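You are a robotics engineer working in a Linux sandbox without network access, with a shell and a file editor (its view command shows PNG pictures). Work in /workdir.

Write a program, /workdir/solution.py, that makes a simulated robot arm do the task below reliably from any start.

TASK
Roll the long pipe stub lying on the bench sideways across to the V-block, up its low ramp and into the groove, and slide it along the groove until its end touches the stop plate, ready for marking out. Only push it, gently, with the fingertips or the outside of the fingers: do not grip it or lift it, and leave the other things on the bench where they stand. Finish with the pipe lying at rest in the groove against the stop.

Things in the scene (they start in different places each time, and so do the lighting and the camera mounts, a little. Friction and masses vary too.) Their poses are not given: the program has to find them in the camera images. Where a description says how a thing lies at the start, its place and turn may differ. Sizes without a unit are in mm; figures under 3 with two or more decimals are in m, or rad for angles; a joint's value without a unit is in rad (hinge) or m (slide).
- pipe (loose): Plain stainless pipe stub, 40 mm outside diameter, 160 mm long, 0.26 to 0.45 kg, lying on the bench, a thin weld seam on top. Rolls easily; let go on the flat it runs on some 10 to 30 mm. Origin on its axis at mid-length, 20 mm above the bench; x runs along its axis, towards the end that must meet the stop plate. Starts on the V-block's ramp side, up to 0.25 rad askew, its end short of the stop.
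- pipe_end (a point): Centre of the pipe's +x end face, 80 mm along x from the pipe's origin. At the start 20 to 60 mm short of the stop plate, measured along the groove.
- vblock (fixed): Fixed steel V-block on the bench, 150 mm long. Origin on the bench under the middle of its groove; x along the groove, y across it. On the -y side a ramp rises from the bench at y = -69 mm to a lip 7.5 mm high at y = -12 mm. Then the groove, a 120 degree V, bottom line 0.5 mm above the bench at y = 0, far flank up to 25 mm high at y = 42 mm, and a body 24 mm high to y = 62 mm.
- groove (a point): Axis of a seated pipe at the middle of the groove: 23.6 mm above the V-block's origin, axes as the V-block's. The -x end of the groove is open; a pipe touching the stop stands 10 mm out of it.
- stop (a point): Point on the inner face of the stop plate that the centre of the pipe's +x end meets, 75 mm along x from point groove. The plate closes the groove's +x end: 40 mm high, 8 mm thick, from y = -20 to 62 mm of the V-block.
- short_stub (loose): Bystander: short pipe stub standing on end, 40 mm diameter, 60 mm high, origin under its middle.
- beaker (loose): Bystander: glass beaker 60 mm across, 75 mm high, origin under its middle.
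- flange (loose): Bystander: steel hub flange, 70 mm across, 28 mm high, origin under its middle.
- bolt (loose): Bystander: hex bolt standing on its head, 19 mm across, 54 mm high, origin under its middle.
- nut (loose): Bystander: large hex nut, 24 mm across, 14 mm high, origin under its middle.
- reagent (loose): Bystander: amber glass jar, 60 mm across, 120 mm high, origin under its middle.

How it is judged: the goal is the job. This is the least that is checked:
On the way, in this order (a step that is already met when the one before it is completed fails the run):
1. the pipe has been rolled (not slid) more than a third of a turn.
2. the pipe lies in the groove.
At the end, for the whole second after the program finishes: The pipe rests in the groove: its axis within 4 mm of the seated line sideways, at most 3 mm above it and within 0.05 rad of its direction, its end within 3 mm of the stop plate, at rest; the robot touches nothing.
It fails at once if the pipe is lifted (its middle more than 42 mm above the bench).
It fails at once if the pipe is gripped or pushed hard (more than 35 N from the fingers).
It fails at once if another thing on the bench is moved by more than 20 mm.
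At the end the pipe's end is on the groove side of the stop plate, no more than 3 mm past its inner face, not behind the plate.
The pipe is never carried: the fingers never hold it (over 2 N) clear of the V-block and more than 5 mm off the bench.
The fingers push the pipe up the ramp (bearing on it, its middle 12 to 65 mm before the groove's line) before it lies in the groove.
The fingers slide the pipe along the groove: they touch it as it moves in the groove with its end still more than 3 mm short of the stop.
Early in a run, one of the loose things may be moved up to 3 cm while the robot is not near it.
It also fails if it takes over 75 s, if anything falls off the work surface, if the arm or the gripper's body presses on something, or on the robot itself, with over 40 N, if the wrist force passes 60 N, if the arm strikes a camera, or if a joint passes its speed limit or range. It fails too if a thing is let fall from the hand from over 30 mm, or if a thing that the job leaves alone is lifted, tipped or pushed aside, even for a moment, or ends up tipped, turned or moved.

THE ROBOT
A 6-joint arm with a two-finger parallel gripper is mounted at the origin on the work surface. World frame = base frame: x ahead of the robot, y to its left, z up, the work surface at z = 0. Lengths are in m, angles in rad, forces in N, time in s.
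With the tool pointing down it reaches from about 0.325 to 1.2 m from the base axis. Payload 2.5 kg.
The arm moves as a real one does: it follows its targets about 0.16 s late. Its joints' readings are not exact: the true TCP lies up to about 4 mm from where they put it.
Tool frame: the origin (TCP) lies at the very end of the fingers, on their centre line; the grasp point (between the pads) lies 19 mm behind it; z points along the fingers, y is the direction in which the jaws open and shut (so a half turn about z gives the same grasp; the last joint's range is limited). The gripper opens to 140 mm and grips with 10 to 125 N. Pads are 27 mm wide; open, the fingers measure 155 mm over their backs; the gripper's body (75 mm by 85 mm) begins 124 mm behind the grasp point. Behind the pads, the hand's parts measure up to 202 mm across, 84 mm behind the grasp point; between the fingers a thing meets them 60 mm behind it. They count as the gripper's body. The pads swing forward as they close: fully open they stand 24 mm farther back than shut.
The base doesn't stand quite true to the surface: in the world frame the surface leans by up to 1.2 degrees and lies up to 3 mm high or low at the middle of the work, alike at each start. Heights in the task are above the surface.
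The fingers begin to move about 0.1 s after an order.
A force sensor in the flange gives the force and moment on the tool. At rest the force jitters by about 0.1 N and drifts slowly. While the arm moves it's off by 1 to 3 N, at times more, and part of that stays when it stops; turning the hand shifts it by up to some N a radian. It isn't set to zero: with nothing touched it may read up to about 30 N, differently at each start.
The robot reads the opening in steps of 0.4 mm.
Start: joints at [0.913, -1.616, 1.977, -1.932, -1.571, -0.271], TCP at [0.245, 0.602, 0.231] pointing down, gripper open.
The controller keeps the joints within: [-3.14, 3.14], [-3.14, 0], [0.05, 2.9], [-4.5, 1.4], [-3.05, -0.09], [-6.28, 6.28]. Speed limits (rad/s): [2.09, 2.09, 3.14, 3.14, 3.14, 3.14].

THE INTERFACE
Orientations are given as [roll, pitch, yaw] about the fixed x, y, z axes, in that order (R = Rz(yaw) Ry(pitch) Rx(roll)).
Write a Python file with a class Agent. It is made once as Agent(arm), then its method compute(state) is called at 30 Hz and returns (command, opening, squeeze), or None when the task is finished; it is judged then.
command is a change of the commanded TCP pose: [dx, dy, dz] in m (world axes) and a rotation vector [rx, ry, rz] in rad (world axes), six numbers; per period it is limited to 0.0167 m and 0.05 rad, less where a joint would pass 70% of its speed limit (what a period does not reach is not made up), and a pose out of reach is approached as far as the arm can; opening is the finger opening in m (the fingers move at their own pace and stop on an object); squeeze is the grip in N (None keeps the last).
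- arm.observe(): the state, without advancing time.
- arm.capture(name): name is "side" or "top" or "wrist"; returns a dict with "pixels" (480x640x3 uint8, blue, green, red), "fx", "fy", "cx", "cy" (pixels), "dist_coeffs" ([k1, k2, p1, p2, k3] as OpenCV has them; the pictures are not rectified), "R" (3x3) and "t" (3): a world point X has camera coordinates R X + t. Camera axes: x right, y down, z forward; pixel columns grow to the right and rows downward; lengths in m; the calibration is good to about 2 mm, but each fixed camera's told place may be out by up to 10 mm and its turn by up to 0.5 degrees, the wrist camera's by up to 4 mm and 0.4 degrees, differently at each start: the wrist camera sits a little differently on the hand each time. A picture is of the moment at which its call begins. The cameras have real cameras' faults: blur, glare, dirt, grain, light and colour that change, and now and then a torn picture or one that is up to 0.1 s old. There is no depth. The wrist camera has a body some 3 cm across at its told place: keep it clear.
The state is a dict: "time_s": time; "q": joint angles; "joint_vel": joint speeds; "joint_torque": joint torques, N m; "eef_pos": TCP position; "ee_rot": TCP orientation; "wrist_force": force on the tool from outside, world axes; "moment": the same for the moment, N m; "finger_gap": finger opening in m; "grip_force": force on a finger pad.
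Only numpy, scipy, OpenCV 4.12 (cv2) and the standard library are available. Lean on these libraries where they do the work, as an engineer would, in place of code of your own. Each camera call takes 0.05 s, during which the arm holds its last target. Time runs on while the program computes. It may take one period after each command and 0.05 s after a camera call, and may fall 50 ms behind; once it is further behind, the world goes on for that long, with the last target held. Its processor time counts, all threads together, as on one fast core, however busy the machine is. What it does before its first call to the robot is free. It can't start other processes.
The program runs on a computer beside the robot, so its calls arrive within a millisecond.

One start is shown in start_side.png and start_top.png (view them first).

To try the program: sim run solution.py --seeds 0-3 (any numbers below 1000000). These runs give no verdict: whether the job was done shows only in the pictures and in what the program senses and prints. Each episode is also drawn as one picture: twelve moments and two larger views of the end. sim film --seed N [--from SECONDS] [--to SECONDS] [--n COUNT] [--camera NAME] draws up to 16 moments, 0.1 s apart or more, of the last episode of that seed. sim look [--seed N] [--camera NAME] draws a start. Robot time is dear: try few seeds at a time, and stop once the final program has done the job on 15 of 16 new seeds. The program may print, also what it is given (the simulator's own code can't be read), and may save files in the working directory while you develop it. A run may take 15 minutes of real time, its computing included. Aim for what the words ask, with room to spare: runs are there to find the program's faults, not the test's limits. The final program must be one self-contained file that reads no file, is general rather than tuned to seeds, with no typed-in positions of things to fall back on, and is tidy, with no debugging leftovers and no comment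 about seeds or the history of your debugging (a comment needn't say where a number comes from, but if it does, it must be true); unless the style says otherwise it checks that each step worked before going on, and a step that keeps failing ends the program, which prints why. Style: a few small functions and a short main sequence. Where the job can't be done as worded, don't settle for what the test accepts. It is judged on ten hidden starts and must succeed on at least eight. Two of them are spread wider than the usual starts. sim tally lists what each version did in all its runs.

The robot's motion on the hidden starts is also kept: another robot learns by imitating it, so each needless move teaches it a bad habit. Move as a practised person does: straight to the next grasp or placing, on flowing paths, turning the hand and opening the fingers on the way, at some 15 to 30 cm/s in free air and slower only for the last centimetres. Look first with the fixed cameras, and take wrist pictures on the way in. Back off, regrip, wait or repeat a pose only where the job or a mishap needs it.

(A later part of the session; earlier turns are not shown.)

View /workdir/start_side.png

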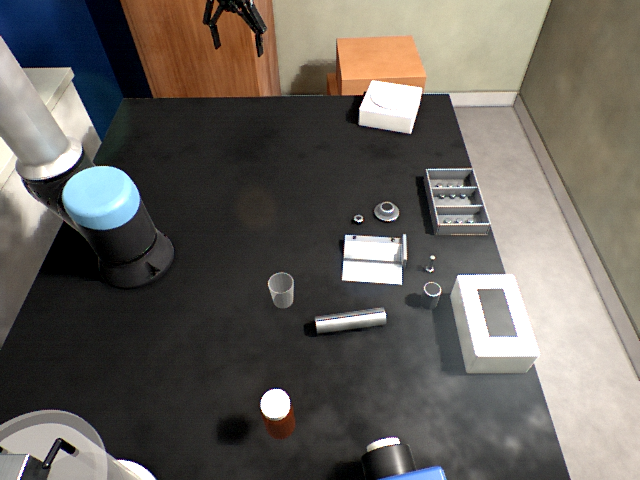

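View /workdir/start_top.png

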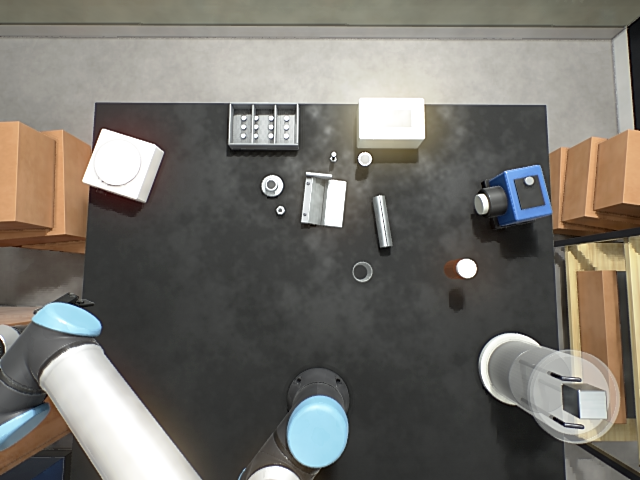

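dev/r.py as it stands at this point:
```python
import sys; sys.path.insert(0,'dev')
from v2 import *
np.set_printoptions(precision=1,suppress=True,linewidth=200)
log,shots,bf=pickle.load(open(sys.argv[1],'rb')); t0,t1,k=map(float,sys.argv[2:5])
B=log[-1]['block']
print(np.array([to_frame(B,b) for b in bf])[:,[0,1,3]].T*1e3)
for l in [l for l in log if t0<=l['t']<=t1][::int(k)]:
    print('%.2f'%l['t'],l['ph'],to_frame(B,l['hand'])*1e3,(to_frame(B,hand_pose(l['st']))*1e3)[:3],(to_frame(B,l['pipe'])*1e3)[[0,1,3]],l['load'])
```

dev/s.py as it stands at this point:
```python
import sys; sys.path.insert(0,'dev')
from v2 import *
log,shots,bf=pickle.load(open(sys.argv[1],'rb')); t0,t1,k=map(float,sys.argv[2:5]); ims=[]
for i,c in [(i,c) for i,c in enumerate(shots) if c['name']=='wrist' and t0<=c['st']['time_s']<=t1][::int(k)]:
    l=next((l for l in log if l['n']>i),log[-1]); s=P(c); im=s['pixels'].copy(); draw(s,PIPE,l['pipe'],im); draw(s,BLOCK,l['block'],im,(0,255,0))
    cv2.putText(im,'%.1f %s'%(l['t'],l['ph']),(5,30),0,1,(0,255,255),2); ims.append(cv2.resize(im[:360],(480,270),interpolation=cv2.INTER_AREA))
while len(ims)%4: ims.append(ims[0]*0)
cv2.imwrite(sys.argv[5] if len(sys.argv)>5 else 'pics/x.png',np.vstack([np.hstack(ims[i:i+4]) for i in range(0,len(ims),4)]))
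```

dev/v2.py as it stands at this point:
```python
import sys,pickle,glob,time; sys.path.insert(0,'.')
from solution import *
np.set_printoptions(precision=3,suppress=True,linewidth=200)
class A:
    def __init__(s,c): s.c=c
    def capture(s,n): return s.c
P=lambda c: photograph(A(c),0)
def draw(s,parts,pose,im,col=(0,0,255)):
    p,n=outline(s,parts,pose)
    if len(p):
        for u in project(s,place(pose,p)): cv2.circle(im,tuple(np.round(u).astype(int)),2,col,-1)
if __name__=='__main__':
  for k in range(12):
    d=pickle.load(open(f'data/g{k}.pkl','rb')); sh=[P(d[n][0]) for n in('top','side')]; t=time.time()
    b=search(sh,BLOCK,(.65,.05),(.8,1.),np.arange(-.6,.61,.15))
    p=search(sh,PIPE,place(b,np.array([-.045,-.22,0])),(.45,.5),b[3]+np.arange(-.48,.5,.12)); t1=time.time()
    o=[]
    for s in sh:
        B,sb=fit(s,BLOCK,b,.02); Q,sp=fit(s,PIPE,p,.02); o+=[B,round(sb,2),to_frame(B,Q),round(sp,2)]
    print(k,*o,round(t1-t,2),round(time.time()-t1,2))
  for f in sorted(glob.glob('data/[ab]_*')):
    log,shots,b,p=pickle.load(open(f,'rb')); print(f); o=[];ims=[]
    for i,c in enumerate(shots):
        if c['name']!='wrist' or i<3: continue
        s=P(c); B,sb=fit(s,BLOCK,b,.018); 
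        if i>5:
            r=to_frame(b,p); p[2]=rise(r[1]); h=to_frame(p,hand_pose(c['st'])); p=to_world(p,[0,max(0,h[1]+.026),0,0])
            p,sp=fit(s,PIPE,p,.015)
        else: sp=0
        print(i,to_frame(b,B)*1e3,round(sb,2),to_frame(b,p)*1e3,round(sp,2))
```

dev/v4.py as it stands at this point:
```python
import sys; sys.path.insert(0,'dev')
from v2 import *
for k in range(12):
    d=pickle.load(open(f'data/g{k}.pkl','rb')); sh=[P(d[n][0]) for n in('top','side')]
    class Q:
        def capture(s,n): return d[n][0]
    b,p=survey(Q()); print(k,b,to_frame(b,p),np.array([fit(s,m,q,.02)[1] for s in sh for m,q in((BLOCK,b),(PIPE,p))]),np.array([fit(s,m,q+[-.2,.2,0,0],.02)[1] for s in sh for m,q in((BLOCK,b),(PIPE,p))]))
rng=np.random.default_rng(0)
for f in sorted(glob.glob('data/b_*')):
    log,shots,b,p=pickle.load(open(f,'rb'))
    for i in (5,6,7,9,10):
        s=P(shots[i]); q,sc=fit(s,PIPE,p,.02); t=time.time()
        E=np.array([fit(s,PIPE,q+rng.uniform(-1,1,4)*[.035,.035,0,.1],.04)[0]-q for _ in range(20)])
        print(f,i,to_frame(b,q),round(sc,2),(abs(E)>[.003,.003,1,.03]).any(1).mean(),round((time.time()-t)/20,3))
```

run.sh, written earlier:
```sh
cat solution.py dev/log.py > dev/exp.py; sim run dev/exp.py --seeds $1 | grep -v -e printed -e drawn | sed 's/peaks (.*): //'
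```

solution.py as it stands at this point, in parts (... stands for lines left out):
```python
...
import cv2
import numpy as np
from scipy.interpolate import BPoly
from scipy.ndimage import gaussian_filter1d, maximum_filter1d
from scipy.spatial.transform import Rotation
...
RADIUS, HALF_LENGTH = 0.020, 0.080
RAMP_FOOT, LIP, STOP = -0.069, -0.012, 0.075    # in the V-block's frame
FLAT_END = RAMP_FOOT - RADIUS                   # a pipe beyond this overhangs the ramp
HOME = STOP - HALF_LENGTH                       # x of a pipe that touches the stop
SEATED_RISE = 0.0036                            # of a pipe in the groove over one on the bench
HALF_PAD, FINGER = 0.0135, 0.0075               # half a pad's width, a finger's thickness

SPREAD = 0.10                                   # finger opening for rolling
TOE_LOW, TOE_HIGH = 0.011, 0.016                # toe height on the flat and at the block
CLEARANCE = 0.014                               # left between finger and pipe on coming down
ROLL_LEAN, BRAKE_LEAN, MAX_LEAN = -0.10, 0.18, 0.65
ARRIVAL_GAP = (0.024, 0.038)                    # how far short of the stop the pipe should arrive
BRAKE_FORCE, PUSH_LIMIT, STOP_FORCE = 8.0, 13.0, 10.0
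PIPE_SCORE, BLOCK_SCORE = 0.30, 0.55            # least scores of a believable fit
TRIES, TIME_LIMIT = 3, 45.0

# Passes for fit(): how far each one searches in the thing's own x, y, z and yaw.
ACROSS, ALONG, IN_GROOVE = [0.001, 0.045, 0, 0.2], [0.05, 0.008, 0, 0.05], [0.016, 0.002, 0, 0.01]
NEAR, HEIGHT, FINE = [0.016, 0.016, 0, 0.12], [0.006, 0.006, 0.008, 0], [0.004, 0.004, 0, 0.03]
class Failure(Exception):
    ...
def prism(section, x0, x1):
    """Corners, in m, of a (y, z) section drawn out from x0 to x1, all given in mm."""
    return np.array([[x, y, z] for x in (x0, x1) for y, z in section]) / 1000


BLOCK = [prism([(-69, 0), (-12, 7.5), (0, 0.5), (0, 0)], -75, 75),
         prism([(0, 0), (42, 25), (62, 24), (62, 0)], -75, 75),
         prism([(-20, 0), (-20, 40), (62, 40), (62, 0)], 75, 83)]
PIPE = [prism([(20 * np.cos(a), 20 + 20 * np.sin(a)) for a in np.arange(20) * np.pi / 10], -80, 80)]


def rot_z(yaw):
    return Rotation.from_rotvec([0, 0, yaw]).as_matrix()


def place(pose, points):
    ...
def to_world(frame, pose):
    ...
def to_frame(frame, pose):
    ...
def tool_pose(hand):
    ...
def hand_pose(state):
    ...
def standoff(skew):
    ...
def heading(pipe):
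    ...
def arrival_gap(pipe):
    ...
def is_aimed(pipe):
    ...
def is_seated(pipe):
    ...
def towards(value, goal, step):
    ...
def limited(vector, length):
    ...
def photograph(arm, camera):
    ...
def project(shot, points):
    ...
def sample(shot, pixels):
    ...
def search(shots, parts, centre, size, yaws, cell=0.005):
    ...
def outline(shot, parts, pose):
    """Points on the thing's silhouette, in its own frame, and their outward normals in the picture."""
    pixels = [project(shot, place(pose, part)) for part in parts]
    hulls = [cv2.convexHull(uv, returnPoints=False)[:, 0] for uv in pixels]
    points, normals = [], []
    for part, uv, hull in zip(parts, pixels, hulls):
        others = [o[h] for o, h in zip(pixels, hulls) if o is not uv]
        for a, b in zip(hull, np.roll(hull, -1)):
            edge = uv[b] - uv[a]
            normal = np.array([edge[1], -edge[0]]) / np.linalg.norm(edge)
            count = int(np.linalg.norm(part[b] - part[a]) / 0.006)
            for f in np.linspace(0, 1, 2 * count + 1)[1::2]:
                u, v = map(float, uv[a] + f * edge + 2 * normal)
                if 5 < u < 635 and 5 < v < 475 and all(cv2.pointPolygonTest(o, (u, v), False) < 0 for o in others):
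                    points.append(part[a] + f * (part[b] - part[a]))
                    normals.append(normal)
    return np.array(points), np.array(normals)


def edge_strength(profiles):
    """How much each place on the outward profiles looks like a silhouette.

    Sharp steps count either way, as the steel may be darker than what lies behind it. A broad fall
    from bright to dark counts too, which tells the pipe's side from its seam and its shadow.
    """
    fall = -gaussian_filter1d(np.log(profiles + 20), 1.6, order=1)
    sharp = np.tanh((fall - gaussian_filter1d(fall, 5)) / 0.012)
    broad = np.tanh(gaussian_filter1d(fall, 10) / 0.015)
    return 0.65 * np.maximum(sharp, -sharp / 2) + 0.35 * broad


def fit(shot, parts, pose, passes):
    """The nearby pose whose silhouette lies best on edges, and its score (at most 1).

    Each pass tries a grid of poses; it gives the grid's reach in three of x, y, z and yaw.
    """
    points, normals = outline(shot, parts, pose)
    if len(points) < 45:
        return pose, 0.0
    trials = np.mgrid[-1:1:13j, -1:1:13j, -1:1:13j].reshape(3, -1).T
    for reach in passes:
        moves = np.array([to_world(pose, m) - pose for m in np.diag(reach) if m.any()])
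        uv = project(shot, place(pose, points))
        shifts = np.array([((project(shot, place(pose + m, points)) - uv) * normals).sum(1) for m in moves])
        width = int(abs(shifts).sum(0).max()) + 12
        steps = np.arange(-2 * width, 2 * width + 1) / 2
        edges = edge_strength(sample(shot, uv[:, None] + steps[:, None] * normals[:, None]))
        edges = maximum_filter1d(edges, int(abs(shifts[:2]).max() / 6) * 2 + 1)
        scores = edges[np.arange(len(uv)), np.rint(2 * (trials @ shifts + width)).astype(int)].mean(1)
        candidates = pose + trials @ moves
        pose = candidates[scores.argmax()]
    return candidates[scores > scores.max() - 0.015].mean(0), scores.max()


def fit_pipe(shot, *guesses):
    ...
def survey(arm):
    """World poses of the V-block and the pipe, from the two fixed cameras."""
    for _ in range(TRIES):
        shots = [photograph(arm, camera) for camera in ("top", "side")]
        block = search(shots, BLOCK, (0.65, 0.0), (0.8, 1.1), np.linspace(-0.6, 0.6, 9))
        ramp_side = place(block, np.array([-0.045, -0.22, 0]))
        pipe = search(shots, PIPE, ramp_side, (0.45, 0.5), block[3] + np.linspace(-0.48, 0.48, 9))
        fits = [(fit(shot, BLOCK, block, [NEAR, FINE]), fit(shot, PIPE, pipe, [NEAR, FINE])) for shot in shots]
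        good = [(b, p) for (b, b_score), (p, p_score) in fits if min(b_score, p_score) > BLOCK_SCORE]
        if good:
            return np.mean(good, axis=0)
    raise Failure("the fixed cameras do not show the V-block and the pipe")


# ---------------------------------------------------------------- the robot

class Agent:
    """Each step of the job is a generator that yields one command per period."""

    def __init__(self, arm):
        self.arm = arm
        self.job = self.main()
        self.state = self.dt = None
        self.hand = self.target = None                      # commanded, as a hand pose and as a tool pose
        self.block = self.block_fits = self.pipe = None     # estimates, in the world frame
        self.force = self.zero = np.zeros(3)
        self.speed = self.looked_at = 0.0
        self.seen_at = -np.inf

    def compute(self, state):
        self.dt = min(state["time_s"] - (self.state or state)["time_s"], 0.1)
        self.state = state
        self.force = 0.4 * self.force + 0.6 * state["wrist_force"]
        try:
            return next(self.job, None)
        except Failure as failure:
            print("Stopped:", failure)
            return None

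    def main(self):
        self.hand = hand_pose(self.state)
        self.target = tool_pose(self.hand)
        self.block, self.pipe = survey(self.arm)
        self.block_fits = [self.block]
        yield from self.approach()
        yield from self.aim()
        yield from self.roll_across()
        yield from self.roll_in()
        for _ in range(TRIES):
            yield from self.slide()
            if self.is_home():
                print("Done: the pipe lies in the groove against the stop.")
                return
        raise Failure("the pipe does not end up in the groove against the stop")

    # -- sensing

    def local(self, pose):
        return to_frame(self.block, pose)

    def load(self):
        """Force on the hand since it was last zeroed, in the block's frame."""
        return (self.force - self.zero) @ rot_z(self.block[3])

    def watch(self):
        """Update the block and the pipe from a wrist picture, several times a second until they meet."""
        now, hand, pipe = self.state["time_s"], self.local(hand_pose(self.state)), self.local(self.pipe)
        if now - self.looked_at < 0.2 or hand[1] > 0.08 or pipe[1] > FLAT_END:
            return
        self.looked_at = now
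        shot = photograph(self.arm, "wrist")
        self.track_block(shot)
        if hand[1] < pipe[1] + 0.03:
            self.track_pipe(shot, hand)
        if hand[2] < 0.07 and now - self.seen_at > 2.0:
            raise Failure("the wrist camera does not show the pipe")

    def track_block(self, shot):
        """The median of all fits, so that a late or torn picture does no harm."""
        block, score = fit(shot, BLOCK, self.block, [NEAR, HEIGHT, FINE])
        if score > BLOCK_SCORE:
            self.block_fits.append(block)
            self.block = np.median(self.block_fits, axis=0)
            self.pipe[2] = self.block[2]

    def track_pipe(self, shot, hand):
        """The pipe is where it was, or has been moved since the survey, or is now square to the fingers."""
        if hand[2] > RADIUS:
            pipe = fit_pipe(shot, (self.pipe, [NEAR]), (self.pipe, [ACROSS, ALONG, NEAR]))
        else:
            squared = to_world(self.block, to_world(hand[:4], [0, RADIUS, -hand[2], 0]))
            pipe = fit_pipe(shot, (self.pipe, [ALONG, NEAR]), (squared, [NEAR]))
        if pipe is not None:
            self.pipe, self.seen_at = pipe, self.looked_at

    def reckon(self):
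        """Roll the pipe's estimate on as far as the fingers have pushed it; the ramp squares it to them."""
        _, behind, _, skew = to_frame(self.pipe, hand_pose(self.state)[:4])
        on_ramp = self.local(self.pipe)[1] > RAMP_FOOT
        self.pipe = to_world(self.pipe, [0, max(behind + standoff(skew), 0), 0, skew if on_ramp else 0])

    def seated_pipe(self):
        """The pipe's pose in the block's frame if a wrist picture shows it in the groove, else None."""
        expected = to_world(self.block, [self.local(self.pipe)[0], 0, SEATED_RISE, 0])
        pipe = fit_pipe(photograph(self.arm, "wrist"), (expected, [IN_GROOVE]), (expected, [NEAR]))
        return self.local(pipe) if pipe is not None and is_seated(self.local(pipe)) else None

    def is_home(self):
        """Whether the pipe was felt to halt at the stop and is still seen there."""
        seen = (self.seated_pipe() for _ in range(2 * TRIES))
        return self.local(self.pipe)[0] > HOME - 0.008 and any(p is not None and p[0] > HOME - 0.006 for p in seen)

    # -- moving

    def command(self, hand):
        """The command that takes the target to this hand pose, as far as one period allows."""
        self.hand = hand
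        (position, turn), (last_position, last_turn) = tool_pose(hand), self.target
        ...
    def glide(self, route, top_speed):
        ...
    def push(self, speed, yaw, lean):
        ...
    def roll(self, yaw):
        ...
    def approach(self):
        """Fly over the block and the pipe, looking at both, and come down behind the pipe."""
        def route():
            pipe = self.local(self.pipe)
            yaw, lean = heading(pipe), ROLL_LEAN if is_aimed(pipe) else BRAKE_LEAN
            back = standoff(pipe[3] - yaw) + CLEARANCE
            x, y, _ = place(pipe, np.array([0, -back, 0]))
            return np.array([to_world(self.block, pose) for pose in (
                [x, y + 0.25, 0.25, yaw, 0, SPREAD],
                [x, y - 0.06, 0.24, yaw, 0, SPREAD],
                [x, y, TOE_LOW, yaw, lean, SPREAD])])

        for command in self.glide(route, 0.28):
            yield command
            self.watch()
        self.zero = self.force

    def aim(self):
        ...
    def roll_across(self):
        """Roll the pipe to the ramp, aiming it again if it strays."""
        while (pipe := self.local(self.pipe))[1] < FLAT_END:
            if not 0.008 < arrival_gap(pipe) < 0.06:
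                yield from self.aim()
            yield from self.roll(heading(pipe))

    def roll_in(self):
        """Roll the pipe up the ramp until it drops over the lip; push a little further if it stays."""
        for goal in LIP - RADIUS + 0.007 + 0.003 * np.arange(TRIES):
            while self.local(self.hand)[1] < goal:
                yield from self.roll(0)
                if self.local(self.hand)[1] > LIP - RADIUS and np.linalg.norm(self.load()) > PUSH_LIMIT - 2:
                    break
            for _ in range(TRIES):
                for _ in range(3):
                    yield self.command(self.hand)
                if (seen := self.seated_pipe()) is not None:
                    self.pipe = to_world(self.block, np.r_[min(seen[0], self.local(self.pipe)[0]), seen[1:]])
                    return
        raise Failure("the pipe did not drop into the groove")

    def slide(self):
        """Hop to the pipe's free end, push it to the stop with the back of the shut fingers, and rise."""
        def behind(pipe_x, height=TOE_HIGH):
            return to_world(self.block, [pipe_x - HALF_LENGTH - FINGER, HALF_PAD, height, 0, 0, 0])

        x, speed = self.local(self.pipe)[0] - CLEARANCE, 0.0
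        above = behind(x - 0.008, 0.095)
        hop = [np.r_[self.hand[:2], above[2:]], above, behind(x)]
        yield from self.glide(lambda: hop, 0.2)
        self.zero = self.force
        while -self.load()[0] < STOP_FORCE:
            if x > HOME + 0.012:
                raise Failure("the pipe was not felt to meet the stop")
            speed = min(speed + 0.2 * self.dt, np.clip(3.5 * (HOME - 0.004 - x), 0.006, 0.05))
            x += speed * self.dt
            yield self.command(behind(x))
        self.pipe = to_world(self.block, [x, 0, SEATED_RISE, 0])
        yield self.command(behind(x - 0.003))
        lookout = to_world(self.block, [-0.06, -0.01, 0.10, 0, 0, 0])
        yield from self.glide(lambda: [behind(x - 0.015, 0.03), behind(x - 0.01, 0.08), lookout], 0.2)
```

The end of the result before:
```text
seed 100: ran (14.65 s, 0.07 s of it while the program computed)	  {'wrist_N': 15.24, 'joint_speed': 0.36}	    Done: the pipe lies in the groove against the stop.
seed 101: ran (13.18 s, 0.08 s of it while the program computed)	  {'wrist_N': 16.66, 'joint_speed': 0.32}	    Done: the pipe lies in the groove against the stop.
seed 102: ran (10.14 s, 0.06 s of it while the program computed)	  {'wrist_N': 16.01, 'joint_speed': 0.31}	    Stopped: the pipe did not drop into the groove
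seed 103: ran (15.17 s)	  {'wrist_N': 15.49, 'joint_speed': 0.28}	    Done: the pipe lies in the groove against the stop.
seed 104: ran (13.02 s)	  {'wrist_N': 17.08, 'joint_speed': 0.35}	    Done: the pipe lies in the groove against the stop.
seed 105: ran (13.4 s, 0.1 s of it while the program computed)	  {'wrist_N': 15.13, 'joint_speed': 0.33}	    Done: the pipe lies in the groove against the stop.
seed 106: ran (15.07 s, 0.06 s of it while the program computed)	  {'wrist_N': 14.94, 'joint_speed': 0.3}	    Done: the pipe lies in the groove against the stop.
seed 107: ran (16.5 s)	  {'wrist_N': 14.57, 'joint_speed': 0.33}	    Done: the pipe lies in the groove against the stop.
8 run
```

```bash
cd /workdir; cp $(ls -t pics/film*_102.png | head -1) pics/y.png; rm -rf data/old; mkdir data/old; mv data/r_* data/old; sh dev/run.sh 102; f=$(ls data/r_*); python3 dev/r.py $f 3 10 4; python3 dev/s.py $f 2.5 10 2
```

View /workdir/pics/y.png

View /workdir/pics/x.png

```text
seed 102: ran (10.14 s, 0.06 s of it while the program computed)
  {'wrist_N': 16.01, 'joint_speed': 0.31}
    0.0 approach [ -42. -226.    0.   15.] lean 0.00 peak 0.0
    3.6 roll_across [ -38. -244.   -0.   32.] lean -0.10 peak 0.0
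    5.9 roll_in [-39. -86.   0.   1.] lean -0.10 peak 2.8
      seat None
      seat None
      seat None
      seat None
      seat None
      seat None
      seat None
      seat None
      seat None
    Stopped: the pipe did not drop into the groove
    8.8 end [-39.  -1.   0.   0.] lean -0.10 peak 15.9
    data/r_592_235.pkl 9 z 4.0 desync [-0.  1. -0.]
1 run
[[ 1.7  0.1  0.2 -0.3  0.   0.3 -0.5 -0.4 -0.3]
 [-1.2 -0.5  0.3  0.5  0.  -1.4 -2.3  0.6  1.4]
 [18.9 -5.3  0.   3.3 -1.7  2.9 -0.   0.2 -7.4]]
3.02 approach [ -36.  -266.5   98.    -0.7  -62.6  100.1] [ -40.1 -238.2  149.2] [ -37.9 -223.7   31. ] [ 7.5 -5.1  2.1]
3.21 approach [ -36.3 -267.8   55.6   -0.   -80.9  100. ] [ -35.9 -262.2  106.2] [ -37.9 -223.7   31. ] [ 8.1 -6.6  2.2]
3.39 approach [ -36.2 -277.7   26.3    0.   -93.6  100. ] [ -36.2 -268.3   62.5] [ -37.4 -245.3   34.3] [ 8.3 -3.5 -0.7]
3.58 approach [ -36.8 -278.5   11.7    0.  -100.   100. ] [ -36.2 -276.2   30.7] [ -38.3 -244.7   31.7] [ 7.8 -5.8 -2.3]
3.76 roll_across [ -36.9 -274.1   11.7    0.  -100.   100. ] [ -36.8 -277.9   14.9] [ -37.8 -244.1   36.7] [-0.4  0.3  0. ]
3.89 roll_across [ -37.1 -267.    11.7    0.  -100.   100. ] [ -36.9 -275.8   12.3] [ -36.9 -244.    36.7] [-0.1 -0.7 -0.2]
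4.08 roll_across [ -37.4 -251.4   11.7    0.  -100.   100. ] [ -37.  -267.8   11.8] [ -36.9 -244.    36.7] [-0.4 -1.3  0.3]
4.26 roll_across [ -37.9 -234.9   11.7    0.  -100.   100. ] [ -37.3 -253.6   11.7] [ -37.9 -232.    26.8] [-0.4  0.2  1. ]
4.44 roll_across [ -37.7 -218.4   11.7    0.  -100.   100. ] [ -37.7 -236.9   11.7] [ -36.1 -216.3    9.9] [-0.  -0.2  0.1]
4.62 roll_across [ -39.2 -202.    11.7    0.  -100.   100. ] [ -37.5 -219.9   11.7] [ -42.5 -194.2  105.6] [-0.6 -0.2  0.5]
4.76 roll_across [ -40.4 -190.1   11.7    0.  -100.   100. ] [ -38.3 -208.4   11.7] [ -39.3 -202.    -6.8] [ 0.2 -0.7 -0.5]
4.94 roll_across [ -40.  -173.6   11.7    0.  -100.   100. ] [ -40.  -192.4   11.7] [ -39.1 -172.1   -6.8] [-0.1 -0.4  0.1]
5.12 roll_across [ -40.1 -157.1   11.7    0.  -100.   100. ] [ -40.  -176.1   11.7] [ -40.3 -155.8    4.9] [-0.3 -0.3  0.1]
5.31 roll_across [ -39.8 -140.6   11.7    0.  -100.   100. ] [ -40.  -159.1   11.7] [ -38.4 -139.     1.7] [-0.4  0.7  0. ]
5.49 roll_across [ -39.6 -124.1   11.7    0.  -100.   100. ] [ -39.7 -142.1   11.7] [ -39.3 -121.8   -5.3] [-0.2  1.   0.4]
5.62 roll_across [ -39.4 -113.2   11.3    0.1 -100.   100. ] [ -39.5 -130.6   11.7] [ -38.4 -108.5    3. ] [-0.6 -1.2  0.5]
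5.81 roll_across [ -39.2  -99.7   11.3    0.1 -100.   100. ] [ -39.4 -115.5   11.6] [-38.5 -95.3   3. ] [-0.5  0.5  0.3]
5.99 roll_in [ -39.1  -87.9   11.1    0.  -100.   100. ] [ -39.2 -101.8   11.3] [-38.8 -81.8   0.5] [-0.6 -0.6  0.2]
6.12 roll_in [ -39.   -80.    11.8    0.  -100.   100. ] [-39.1 -92.   11.2] [-38.8 -72.    0.5] [ 0.3 -0.2 -0.8]
6.26 roll_in [ -39.   -72.2   12.5    0.  -100.   100. ] [-38.9 -83.5  11.7] [-38.8 -63.5  -0. ] [-0.7 -1.3  1.3]
6.39 roll_in [ -39.   -64.6   13.1    0.  -100.   100. ] [-38.9 -75.5  12.3] [-38.8 -55.5  -0. ] [-0.7 -1.2  0.1]
6.53 roll_in [ -38.9  -57.    13.8    0.  -100.   100. ] [-38.8 -67.8  13. ] [-38.8 -47.8  -0.1] [-0.1 -2.9  0.8]
6.66 roll_in [ -38.9  -49.6   14.5    0.  -100.   100. ] [-38.8 -60.2  13.6] [-38.8 -40.2  -0. ] [-0.1 -2.   0.8]
6.79 roll_in [ -38.9  -42.8   15.1    0.  -100.   100. ] [-38.7 -52.8  14.3] [-38.8 -32.8  -0.1] [-0.7 -0.7  1.5]
6.92 roll_in [ -38.8  -37.    15.6    0.  -100.   100. ] [-38.7 -45.7  14.9] [-38.8 -25.7  -0. ] [-0.5 -1.7  1.3]
7.06 roll_in [ -38.8  -32.    16.     0.  -100.   100. ] [-38.7 -39.5  15.4] [-38.8 -19.5  -0.1] [-0.8 -1.2  0.1]
7.19 roll_in [ -38.8  -27.8   16.     0.  -100.   100. ] [-38.7 -34.2  15.9] [-38.8 -14.2  -0. ] [-0.4 -1.   0.7]
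7.33 roll_in [ -38.8  -24.3   16.     0.  -100.   100. ] [-38.8 -29.6  16. ] [-38.8  -9.6  -0.1] [0.1 0.3 0.4]
7.46 roll_in [ -38.8  -24.3   16.     0.  -100.   100. ] [-38.8 -26.   16. ] [-38.8  -8.6  -0. ] [ 0.2  0.7 -0.5]
7.69 roll_in [ -38.8  -24.3   16.     0.  -100.   100. ] [-38.8 -24.4  16.1] [-38.8  -8.6  -0. ] [-0.2 -0.2  0.2]
7.88 roll_in [ -38.8  -21.3   16.     0.  -100.   100. ] [-38.8 -24.2  16. ] [-38.8  -4.2  -0. ] [-0.  -0.5  0.1]
8.06 roll_in [ -38.8  -21.3   16.     0.  -100.   100. ] [-38.8 -22.   16. ] [-38.8  -4.2  -0. ] [-0.   0.4 -0.5]
8.24 roll_in [ -38.8  -21.3   16.     0.  -100.   100. ] [-38.8 -21.4  16. ] [-38.8  -4.2  -0. ] [-0.1  0.4 -0.3]
8.43 roll_in [ -38.8  -18.4   16.     0.  -100.   100. ] [-38.8 -21.1  16. ] [-38.8  -1.3   0. ] [ 0.  -0.1 -0.1]
8.61 roll_in [ -38.8  -18.4   16.     0.  -100.   100. ] [-38.6 -19.7  16.1] [-38.8  -1.3   0. ] [ -2.9 -13.2   6. ]
8.79 end [ -38.8  -18.4   16.     0.  -100.   100. ] [-38.5 -19.4  16.1] [-38.8  -1.3   0. ] [ -2.8 -14.2   6.8]
```

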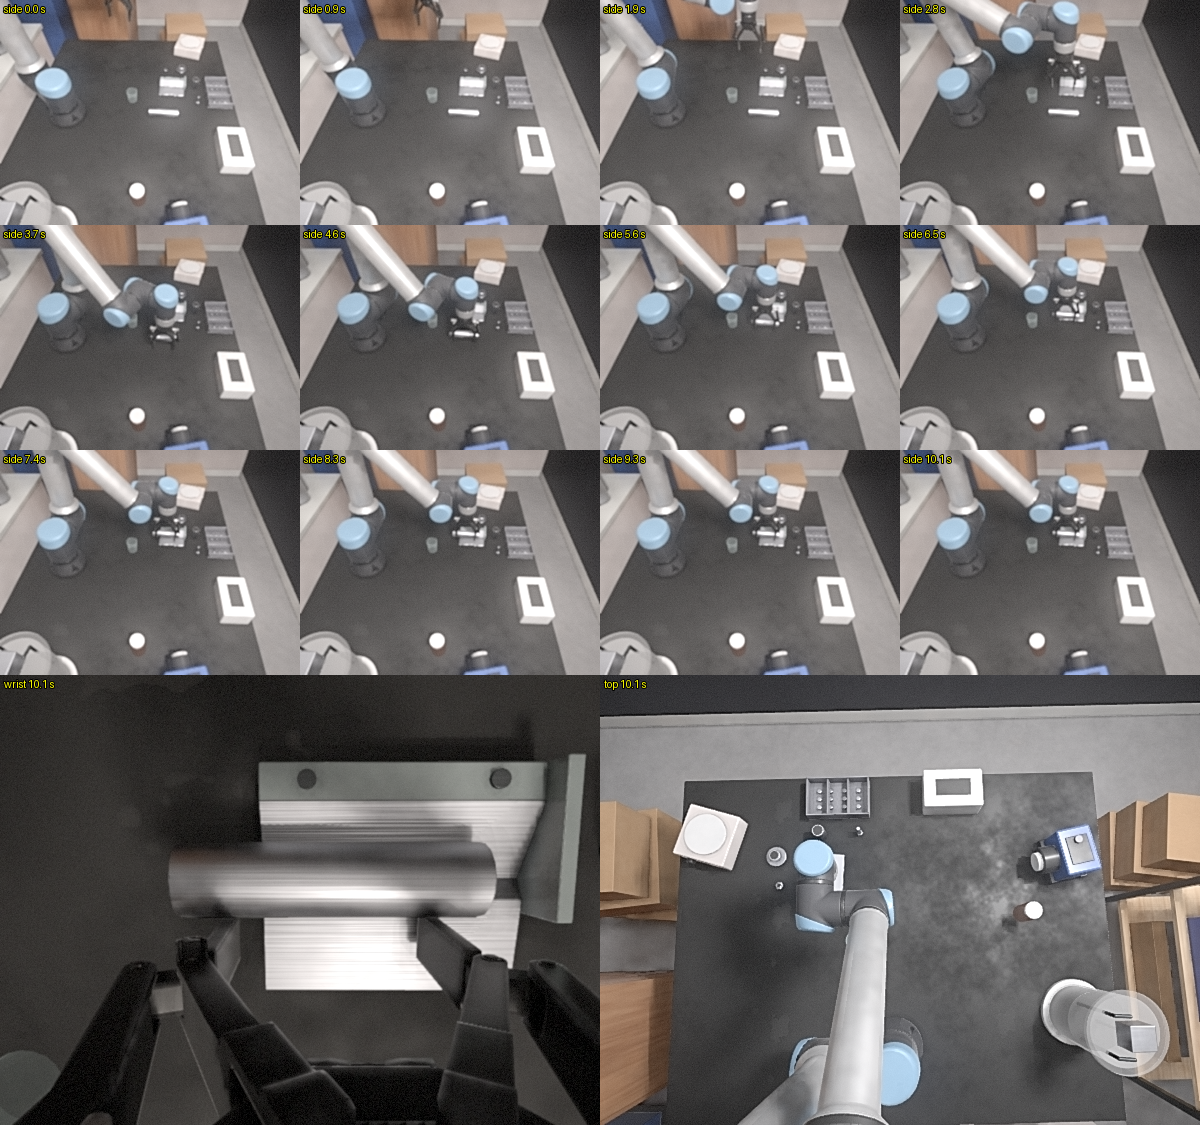

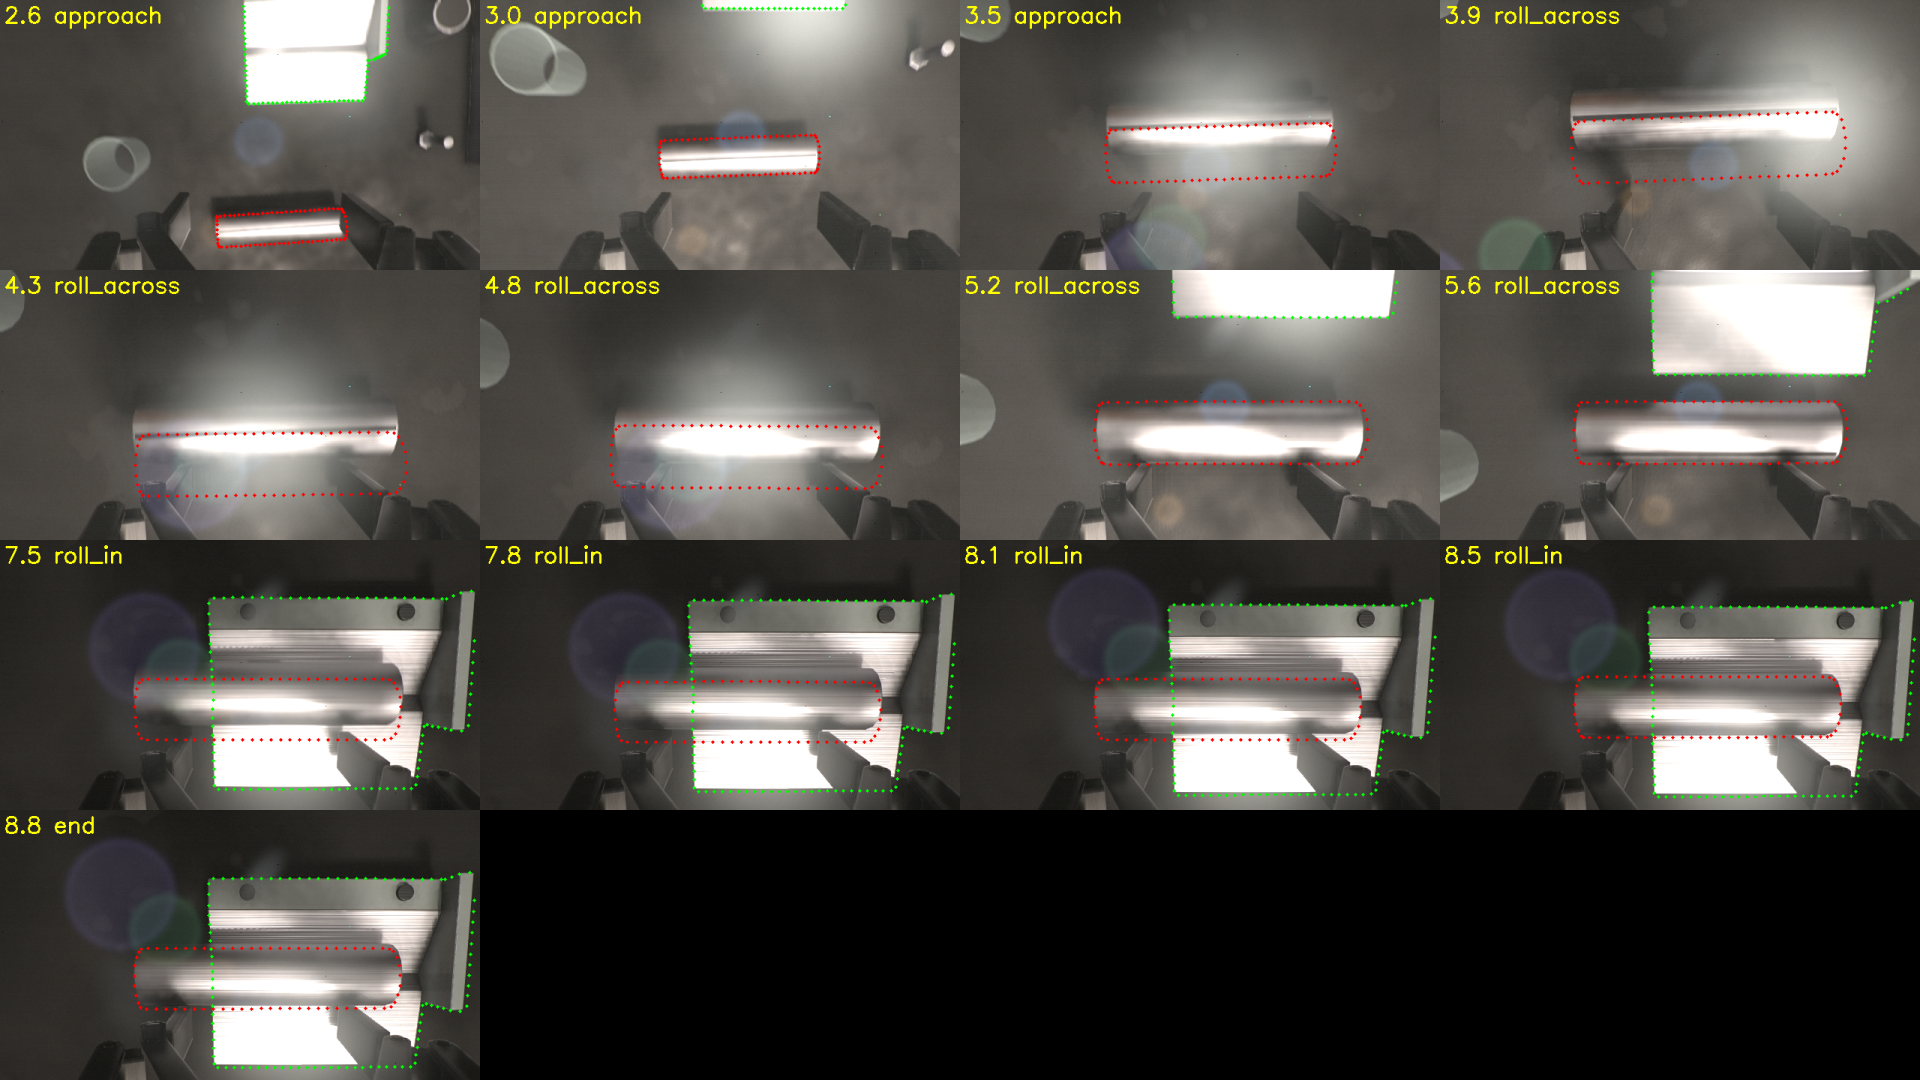

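```bash
cd /workdir; cp data/old/* data/; cat > dev/v6.py <<'E'
import sys; sys.path.insert(0,'dev')
from v2 import *
import solution as S
from multiprocessing import Pool
D=[];G=[];L=[]
for f in sorted(glob.glob('data/r_*')):
    log,shots,bf=pickle.load(open(f,'rb')); B=log[-1]['block']
    tr=[l for l in log if l['ph']=='approach'][-1]['pipe'].copy()
    if '592_235' in f: tr=to_world(B,[-.038,-.224,0,.031])
    for i,c in enumerate(shots):
        if c['name']!='wrist': continue
        h=to_frame(tr,hand_pose(c['st'])); l=next((l for l in log if l['n']>i),log[-1]); hb=to_frame(B,hand_pose(c['st']))
        if h[1]<.03 and (h[2]>.03 and l['ph']=='approach' or h[1]<-.037): D.append((P(c),tr,f))
        elif hb[1]>-.0255 and hb[2]<.03 and hb[5]>.05: G.append((P(c),to_world(B,[hb[0],0,.0036,0]),f))
        elif l['ph']=='roll_across' and hb[4]<0 and h[1]>0 and i%2: L.append((P(c),to_world(B,to_world(hb[:4],[0,.0195,-hb[2],0])),f))
print(len(D),len(G),len(L))
src=open('solution.py').read()
def ev(cfg):
    lam,wide,ws,ew=cfg
    s=src.replace("fall, 10) / 0.015",f"fall, {wide}) / {ws}").replace("0.65 * np.max",f"{1-lam} * np.max").replace("0.35 * broad",f"{lam} * broad").replace(".max()) + 12",f".max()) + {wide+2}")
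    s=s.replace(".astype(int)].mean(1)",f".astype(int)]@(lambda w:w/w.sum())(np.where(abs(points[:,0])>.0799,{ew},1.))"); M={}; exec(s,M)
    rng=np.random.default_rng(0); out=[]
    for data,amp,gs in ((D,[.02,.02,0,.05],[[NEAR],[ACROSS,ALONG,NEAR]]),(G,[.004,.001,0,.0],[[IN_GROOVE],[NEAR]]),(L,[.004,.006,0,.04],[[ALONG,NEAR]])):
        E=[];SC=[]
        for sh,p,f in data:
            for _ in range(2):
                q0=p+rng.uniform(-1,1,4)*amp; q,sc=max((M['fit'](sh,PIPE,q0,[*g,FINE]) for g in gs),key=lambda r:r[1]); E.append(abs(to_frame(p,q))); SC.append(sc)
        out+=[(np.array(E)>[.008,.007,1,.05]).sum(0)[[0,1,3]],round(float(min(SC)),2)]
    return cfg,*out
J=[(.35,10,.015,1)]+[(l,w,ws,e) for l in(.35,.5) for w,ws in((10,.015),(18,.012)) for e in(1,2,3)]
with Pool(4) as p:
    for r in p.map(ev,J[1:],1): print(*r)
E
OMP_NUM_THREADS=1 python3 dev/v6.py; python3 dev/s.py data/r_563_243.pkl 2.2 4.2 1
```

View /workdir/pics/x.png

```text
95 22 39
(0.35, 10, 0.015, 1) [ 0 13  3] 0.38 [ 0 13  3] 0.38 [0 0 1] 0.36
(0.35, 10, 0.015, 2) [ 0 10  5] 0.35 [0 9 5] 0.39 [0 0 0] 0.39
(0.35, 10, 0.015, 3) [ 0 11 10] 0.34 [0 5 4] 0.4 [0 0 2] 0.42
(0.35, 18, 0.012, 1) [ 0 16  3] 0.37 [ 0 10  0] 0.37 [0 0 0] 0.39
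(0.35, 18, 0.012, 2) [ 0 14  9] 0.37 [0 3 0] 0.38 [0 0 1] 0.42
(0.35, 18, 0.012, 3) [ 0 13 13] 0.36 [0 1 1] 0.38 [0 0 2] 0.44
(0.5, 10, 0.015, 1) [ 0 10  4] 0.37 [ 0 14  2] 0.33 [0 1 1] 0.37
(0.5, 10, 0.015, 2) [ 0 10 10] 0.35 [ 0 10  3] 0.35 [0 0 0] 0.42
(0.5, 10, 0.015, 3) [ 0 11 14] 0.34 [0 9 3] 0.35 [0 0 1] 0.44
(0.5, 18, 0.012, 1) [ 0 14  7] 0.35 [ 3 19  2] 0.34 [0 1 0] 0.42
(0.5, 18, 0.012, 2) [ 0 12 12] 0.35 [ 2 19  3] 0.32 [0 1 1] 0.45
(0.5, 18, 0.012, 3) [ 0 13 15] 0.35 [ 1 17  4] 0.33 [0 1 2] 0.46
```

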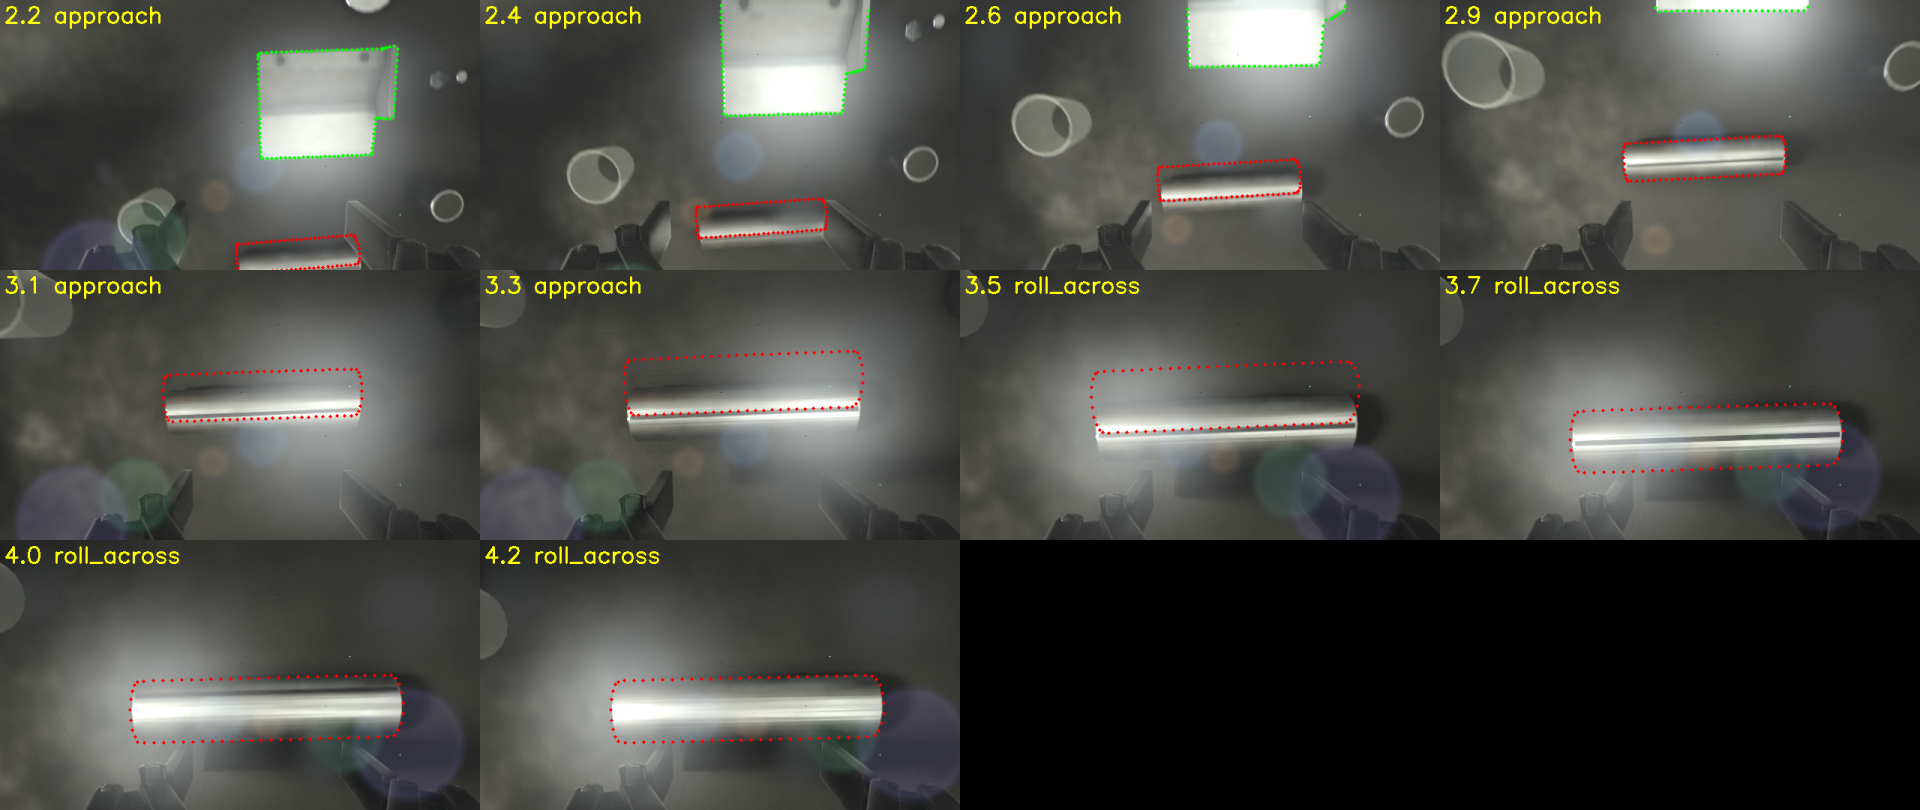

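```bash
cd /workdir; python3 - <<'E'
s=open('dev/v6.py').read()
s=s.replace("    for i,c in enumerate(shots):","    if '563_243' in f: tr=to_world(B,[-.028,-.214,0,.04])\n    for i,c in enumerate(shots):",1)
s=s.replace("    return cfg,*out","""    E=[]
    for f in sorted(glob.glob('data/r_*')):
        log,shots,bf=pickle.load(open(f,'rb')); B=log[-1]['block']; tr=to_frame(B,[d for d in D if d[2]==f][0][1])
        class Q:
            def capture(s,n): return next(c for c in shots if c['name']==n)
        b,p=M['survey'](Q()); E.append(abs(to_frame(b,p)-tr))
    return cfg,*out,np.max(E,0),np.mean(E,0)""")
s=s.replace("for l in(.35,.5) for w,ws in((10,.015),(18,.012)) for e in(1,2,3)","for l in(.25,.35) for w,ws in((10,.015),(14,.015),(18,.012)) for e in(1,2)")
open('dev/v6.py','w').write(s)
E
OMP_NUM_THREADS=1 python3 dev/v6.py
```

```text
92 22 39
(0.25, 10, 0.015, 1) [ 0 13  2] 0.38 [0 8 1] 0.42 [0 0 3] 0.31 [0.005 0.002 0.002 0.075] [0.002 0.001 0.001 0.016]
(0.25, 10, 0.015, 2) [ 1 12  8] 0.35 [0 3 1] 0.44 [0 0 3] 0.35 [0.004 0.008 0.002 0.029] [0.001 0.001 0.001 0.011]
(0.25, 14, 0.015, 1) [ 0 11  1] 0.38 [0 6 0] 0.44 [0 0 3] 0.3 [0.005 0.004 0.002 0.096] [0.002 0.001 0.001 0.016]
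(0.25, 14, 0.015, 2) [ 0 10  7] 0.36 [0 3 0] 0.44 [0 0 3] 0.35 [0.004 0.008 0.002 0.029] [0.001 0.001 0.001 0.012]
(0.25, 18, 0.012, 1) [ 0 12  2] 0.35 [0 6 0] 0.44 [0 0 3] 0.32 [0.005 0.008 0.002 0.024] [0.002 0.001 0.001 0.011]
(0.25, 18, 0.012, 2) [ 0 10  4] 0.36 [0 2 0] 0.44 [0 0 3] 0.37 [0.005 0.008 0.002 0.023] [0.002 0.001 0.001 0.011]
(0.35, 10, 0.015, 1) [ 0 11  3] 0.39 [ 0 13  3] 0.38 [0 0 3] 0.32 [0.004 0.003 0.002 0.078] [0.001 0.001 0.001 0.014]
(0.35, 10, 0.015, 2) [0 8 8] 0.37 [ 0 10  6] 0.39 [0 0 3] 0.37 [0.004 0.008 0.002 0.024] [0.001 0.001 0.001 0.009]
(0.35, 14, 0.015, 1) [ 0 11  2] 0.36 [ 0 13  0] 0.38 [0 0 3] 0.32 [0.005 0.003 0.002 0.076] [0.002 0.001 0.001 0.015]
(0.35, 14, 0.015, 2) [0 8 8] 0.33 [0 6 1] 0.38 [0 0 3] 0.36 [0.004 0.008 0.002 0.024] [0.002 0.001 0.001 0.013]
(0.35, 18, 0.012, 1) [ 0 11  3] 0.36 [ 0 11  0] 0.37 [0 0 3] 0.34 [0.005 0.004 0.002 0.097] [0.002 0.001 0.001 0.017]
(0.35, 18, 0.012, 2) [0 8 7] 0.34 [0 3 1] 0.39 [0 0 3] 0.39 [0.005 0.008 0.002 0.023] [0.002 0.002 0.001 0.013]
```

```bash
cd /workdir; python3 - <<'E'
s=open('solution.py').read()
s=s.replace("np.arange(20) * np.pi / 10","np.arange(40) * np.pi / 20")
s=s.replace("count = int(np.linalg.norm(part[b] - part[a]) / 0.006)","count = round(np.linalg.norm(part[b] - part[a]) / 0.006)")
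s=s.replace("fall, 10) / 0.015","fall, 18) / 0.012").replace("0.65 * np.max","0.75 * np.max").replace("0.35 * broad","0.25 * broad").replace(".max()) + 12",".max()) + 20")
s=s.replace("from bright to dark counts too, which tells the pipe's side from its seam and its shadow.","from bright to dark counts too, which helps to tell the pipe's side from its seam and its shadow.")
s=s.replace("-0.10, 0.18, 0.65","-0.10, 0.18, 0.58")
a=s.index("    def is_home("); b=s.index("    # -- moving")
s=s[:a]+'''    def is_home(self):
        """Whether the pipe was felt to halt at the stop and a picture does not show it short of there."""
        seen = self.seated_pipe()
        return self.local(self.pipe)[0] > HOME - 0.008 and (seen is None or seen[0] > HOME - 0.007)

'''+s[b:]
s=s.replace('''        """Fly over the block and the pipe, looking at both, and come down behind the pipe."""
        def route():
            pipe = self.local(self.pipe)
''','''        """Fly over the block and the pipe, looking at both, and come down behind the pipe.

        Close up, the seam can pass for the pipe's side, so the hand keeps behind the surveyed place too.
        """
        surveyed_y = self.local(self.pipe)[1]

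        def route():
            pipe = self.local(self.pipe)
            pipe[1] = min(pipe[1], surveyed_y)
''')
a=s.index("    def roll_in("); b=s.index("    def slide(")
s=s[:a]+'''    def roll_in(self):
        """Roll the pipe up the ramp until it drops over the lip, and make sure that it is seated."""
        while (y := self.local(self.hand)[1]) < LIP - RADIUS + 0.007:
            if y > LIP - RADIUS and np.linalg.norm(self.load()) > PUSH_LIMIT - 2:
                break
            yield from self.roll(0)
        for _ in range(TRIES):
            for _ in range(3):
                yield self.command(self.hand)
            if (seen := self.seated_pipe()) is not None:
                self.pipe = to_world(self.block, np.r_[min(seen[0], self.local(self.pipe)[0]), seen[1:]])
                return
        yield from self.feel_seat()

    def feel_seat(self):
        """Creep on until the groove's far flank is felt to hold the pipe, then ease off."""
        while -self.load()[1] < SEAT_FORCE:
            if self.local(self.hand)[1] > -RADIUS + 0.009:
                raise Failure("the pipe is neither seen nor felt in the groove")
            yield from self.push(0.008, 0, ROLL_LEAN)
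        yield self.command(to_world(self.block, self.local(self.hand) - [0, 0.003, 0, 0, 0, 0]))

'''+s[b:]
s=s.replace("BRAKE_FORCE, PUSH_LIMIT, STOP_FORCE = 8.0, 13.0, 10.0","BRAKE_FORCE, PUSH_LIMIT, SEAT_FORCE, STOP_FORCE = 8.0, 13.0, 5.0, 10.0")
open('solution.py','w').write(s)
E
OMP_NUM_THREADS=1 python3 dev/v4.py 2>/dev/null| head -12; OMP_NUM_THREADS=1 python3 - <<'E'
import sys; sys.path.insert(0,'dev')
from v2 import *
np.set_printoptions(precision=1)
for f in sorted(glob.glob('data/r_*')):
    log,shots,bf=pickle.load(open(f,'rb')); B=log[-1]['block']
    a=Agent(A(None)); a.block=bf[0].copy(); a.block_fits=[a.block]; a.pipe=log[0]['pipe'].copy(); T=[]; n=k=0
    for c in shots:
        if c['name']!='wrist': continue
        a.arm.c=c; a.state=c['st']; h=a.local(hand_pose(a.state))
        if h[2]<.02 and h[5]>.05: a.reckon()
        t=time.time(); a.watch(); T.append(time.time()-t)
    print(f,to_frame(B,a.block)*1e3,len(a.block_fits),(a.local(a.pipe)[0]-to_frame(B,[l for l in log if l['ph']=='roll_in'][-1]['pipe'])[0]).round(3),round(max(T),3))
E
sh dev/run.sh 102,18
(cat solution.py dev/log.py; echo "Agent.seated_pipe=lambda s:None") > dev/stress2.py; sim run dev/stress2.py --seeds 9,2 | grep -v -e printed -e drawn | sed 's/peaks (.*): //'
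```

```text
data/r_493_211.pkl [ 0.  -0.1 -0.7  0.4] 8 -0.0 0.117
data/r_498_67.pkl [ 0.3 -0.1 -0.7  1. ] 8 0.001 0.091
data/r_506_90.pkl [ 0.2 -0.1 -0.  -0.1] 8 -0.001 0.083
data/r_521_181.pkl [ 0.3  0.  -0.7 -0.7] 8 0.0 0.079
data/r_529_168.pkl [0.3 0.1 0.  0.1] 8 -0.002 0.098
data/r_545_73.pkl [ 0.1  0.4 -0.5  1.1] 8 0.0 0.072
data/r_546_199.pkl [-0.4  0.   1.3 -0.7] 7 0.0 0.114
data/r_548_177.pkl [-0.6  0.7  1.3 -2.5] 7 0.0 0.096
data/r_563_243.pkl [ 0.2 -0.  -0.3  0.5] 9 -0.001 0.072
data/r_563_59.pkl [-0.1 -0.1 -1.3  2.1] 7 0.001 0.084
data/r_568_185.pkl [-0.2  0.   0.7  0.8] 8 0.003 0.077
data/r_583_111.pkl [ 0.1 -0.  -0.   0.5] 8 0.0 0.076
data/r_592_235.pkl [-0.   0.1 -0.7 -0.5] 9 0.0 0.085
data/r_598_108.pkl [-0.2 -0.   1.3 -0.6] 7 -0.0 0.088
data/r_600_173.pkl [-0.1  0.1  1.  -1.9] 8 -0.003 0.11
data/r_606_82.pkl [-0.2  0.   0.7  1.6] 9 0.003 0.101
data/r_611_139.pkl [-0.1  0.2 -0.7  0. ] 8 -0.001 0.096
data/r_619_48.pkl [-0.1  0.1  1.  -0.6] 8 0.001 0.098
seed 102: ran (13.32 s, 0.06 s of it while the program computed)
  {'wrist_N': 16.44, 'joint_speed': 0.31}
    0.0 approach [ -42. -225.    0.   15.] lean 0.00 peak 0.0
    3.6 roll_across [ -39. -244.    0.   30.] lean -0.10 peak 0.0
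    5.9 roll_in [-40. -86.   0.   2.] lean -0.10 peak 2.8
      seat [-38.9   2.8   3.6  15.7]
    7.5 slide [-40.   3.   4.  16.] lean -0.10 peak 3.0
      seat [-5.7  0.8  3.6  2.7]
    Done: the pipe lies in the groove against the stop.
    12.0 end [-4.  0.  4.  0.] lean 0.00 peak 15.9
    data/r_592_235.pkl 9 z 2.7 desync [ 8. -6.  6.]
    stop contact -0.6 [-12.   -1.1  10.5]
seed 18: ran (12.72 s)
  {'wrist_N': 16.69, 'joint_speed': 0.36}
    0.0 approach [ -27. -215.    0.   24.] lean -0.00 peak 0.0
    3.5 roll_across [ -28. -202.   -0.   39.] lean -0.10 peak 0.0
    5.4 roll_in [-30. -88.   0.  10.] lean -0.10 peak 2.3
      seat None
      seat [-30.    1.    3.6   2.5]
    7.1 slide [-30.   1.   4.   3.] lean -0.10 peak 3.5
      seat [-5.7 -0.   3.6  2.9]
    Done: the pipe lies in the groove against the stop.
    11.4 end [-5. -0.  4.  0.] lean 0.00 peak 16.0
    data/r_563_243.pkl 9 z 6.7 desync [ 6. -5.  4.]
    stop contact -1.2 [-13.    1.1   9.2]
2 run
seed 9: ran (15.52 s, 0.12 s of it while the program computed)
  {'wrist_N': 17.74, 'joint_speed': 0.27}
    0.0 approach [ -34. -178.    0.  227.] lean 0.00 peak 0.0
    4.0 aim [ -38. -179.   -0.  212.] lean 0.19 peak 0.0
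    6.2 roll_across [ -40. -161.    0.    9.] lean 0.23 peak 12.6
    7.5 roll_in [-38. -88.  -0.   1.] lean -0.10 peak 14.6
    9.9 slide [-38.  -0.  -0.  -0.] lean -0.10 peak 5.6
    Done: the pipe lies in the groove against the stop.
    14.2 end [-5. -0.  4.  0.] lean 0.00 peak 17.4
    data/r_583_111.pkl 8 z 6.0 desync [ 7. -3.  4.]
    stop contact -1.9 [-13.6  -0.9  10.8]
seed 2: ran (15.61 s, 0.06 s of it while the program computed)
  {'wrist_N': 14.38, 'joint_speed': 0.38}
    0.0 approach [ -42. -198.    0. -223.] lean 0.00 peak 0.0
    3.6 aim [ -41. -198.    0. -219.] lean 0.19 peak 0.0
    5.5 roll_across [ -39. -180.   -0.   14.] lean 0.47 peak 7.4
    7.1 roll_in [-37. -87.   0.  -2.] lean -0.10 peak 9.8
    10.0 slide [-37.   3.   0.   0.] lean -0.10 peak 5.4
    Done: the pipe lies in the groove against the stop.
    14.3 end [-5. -0.  4.  0.] lean 0.00 peak 14.3
    data/r_521_181.pkl 8 z 5.3 desync [ 6. -5.  4.]
    stop contact -1.6 [-12.1  -0.1   7.6]
2 run
```

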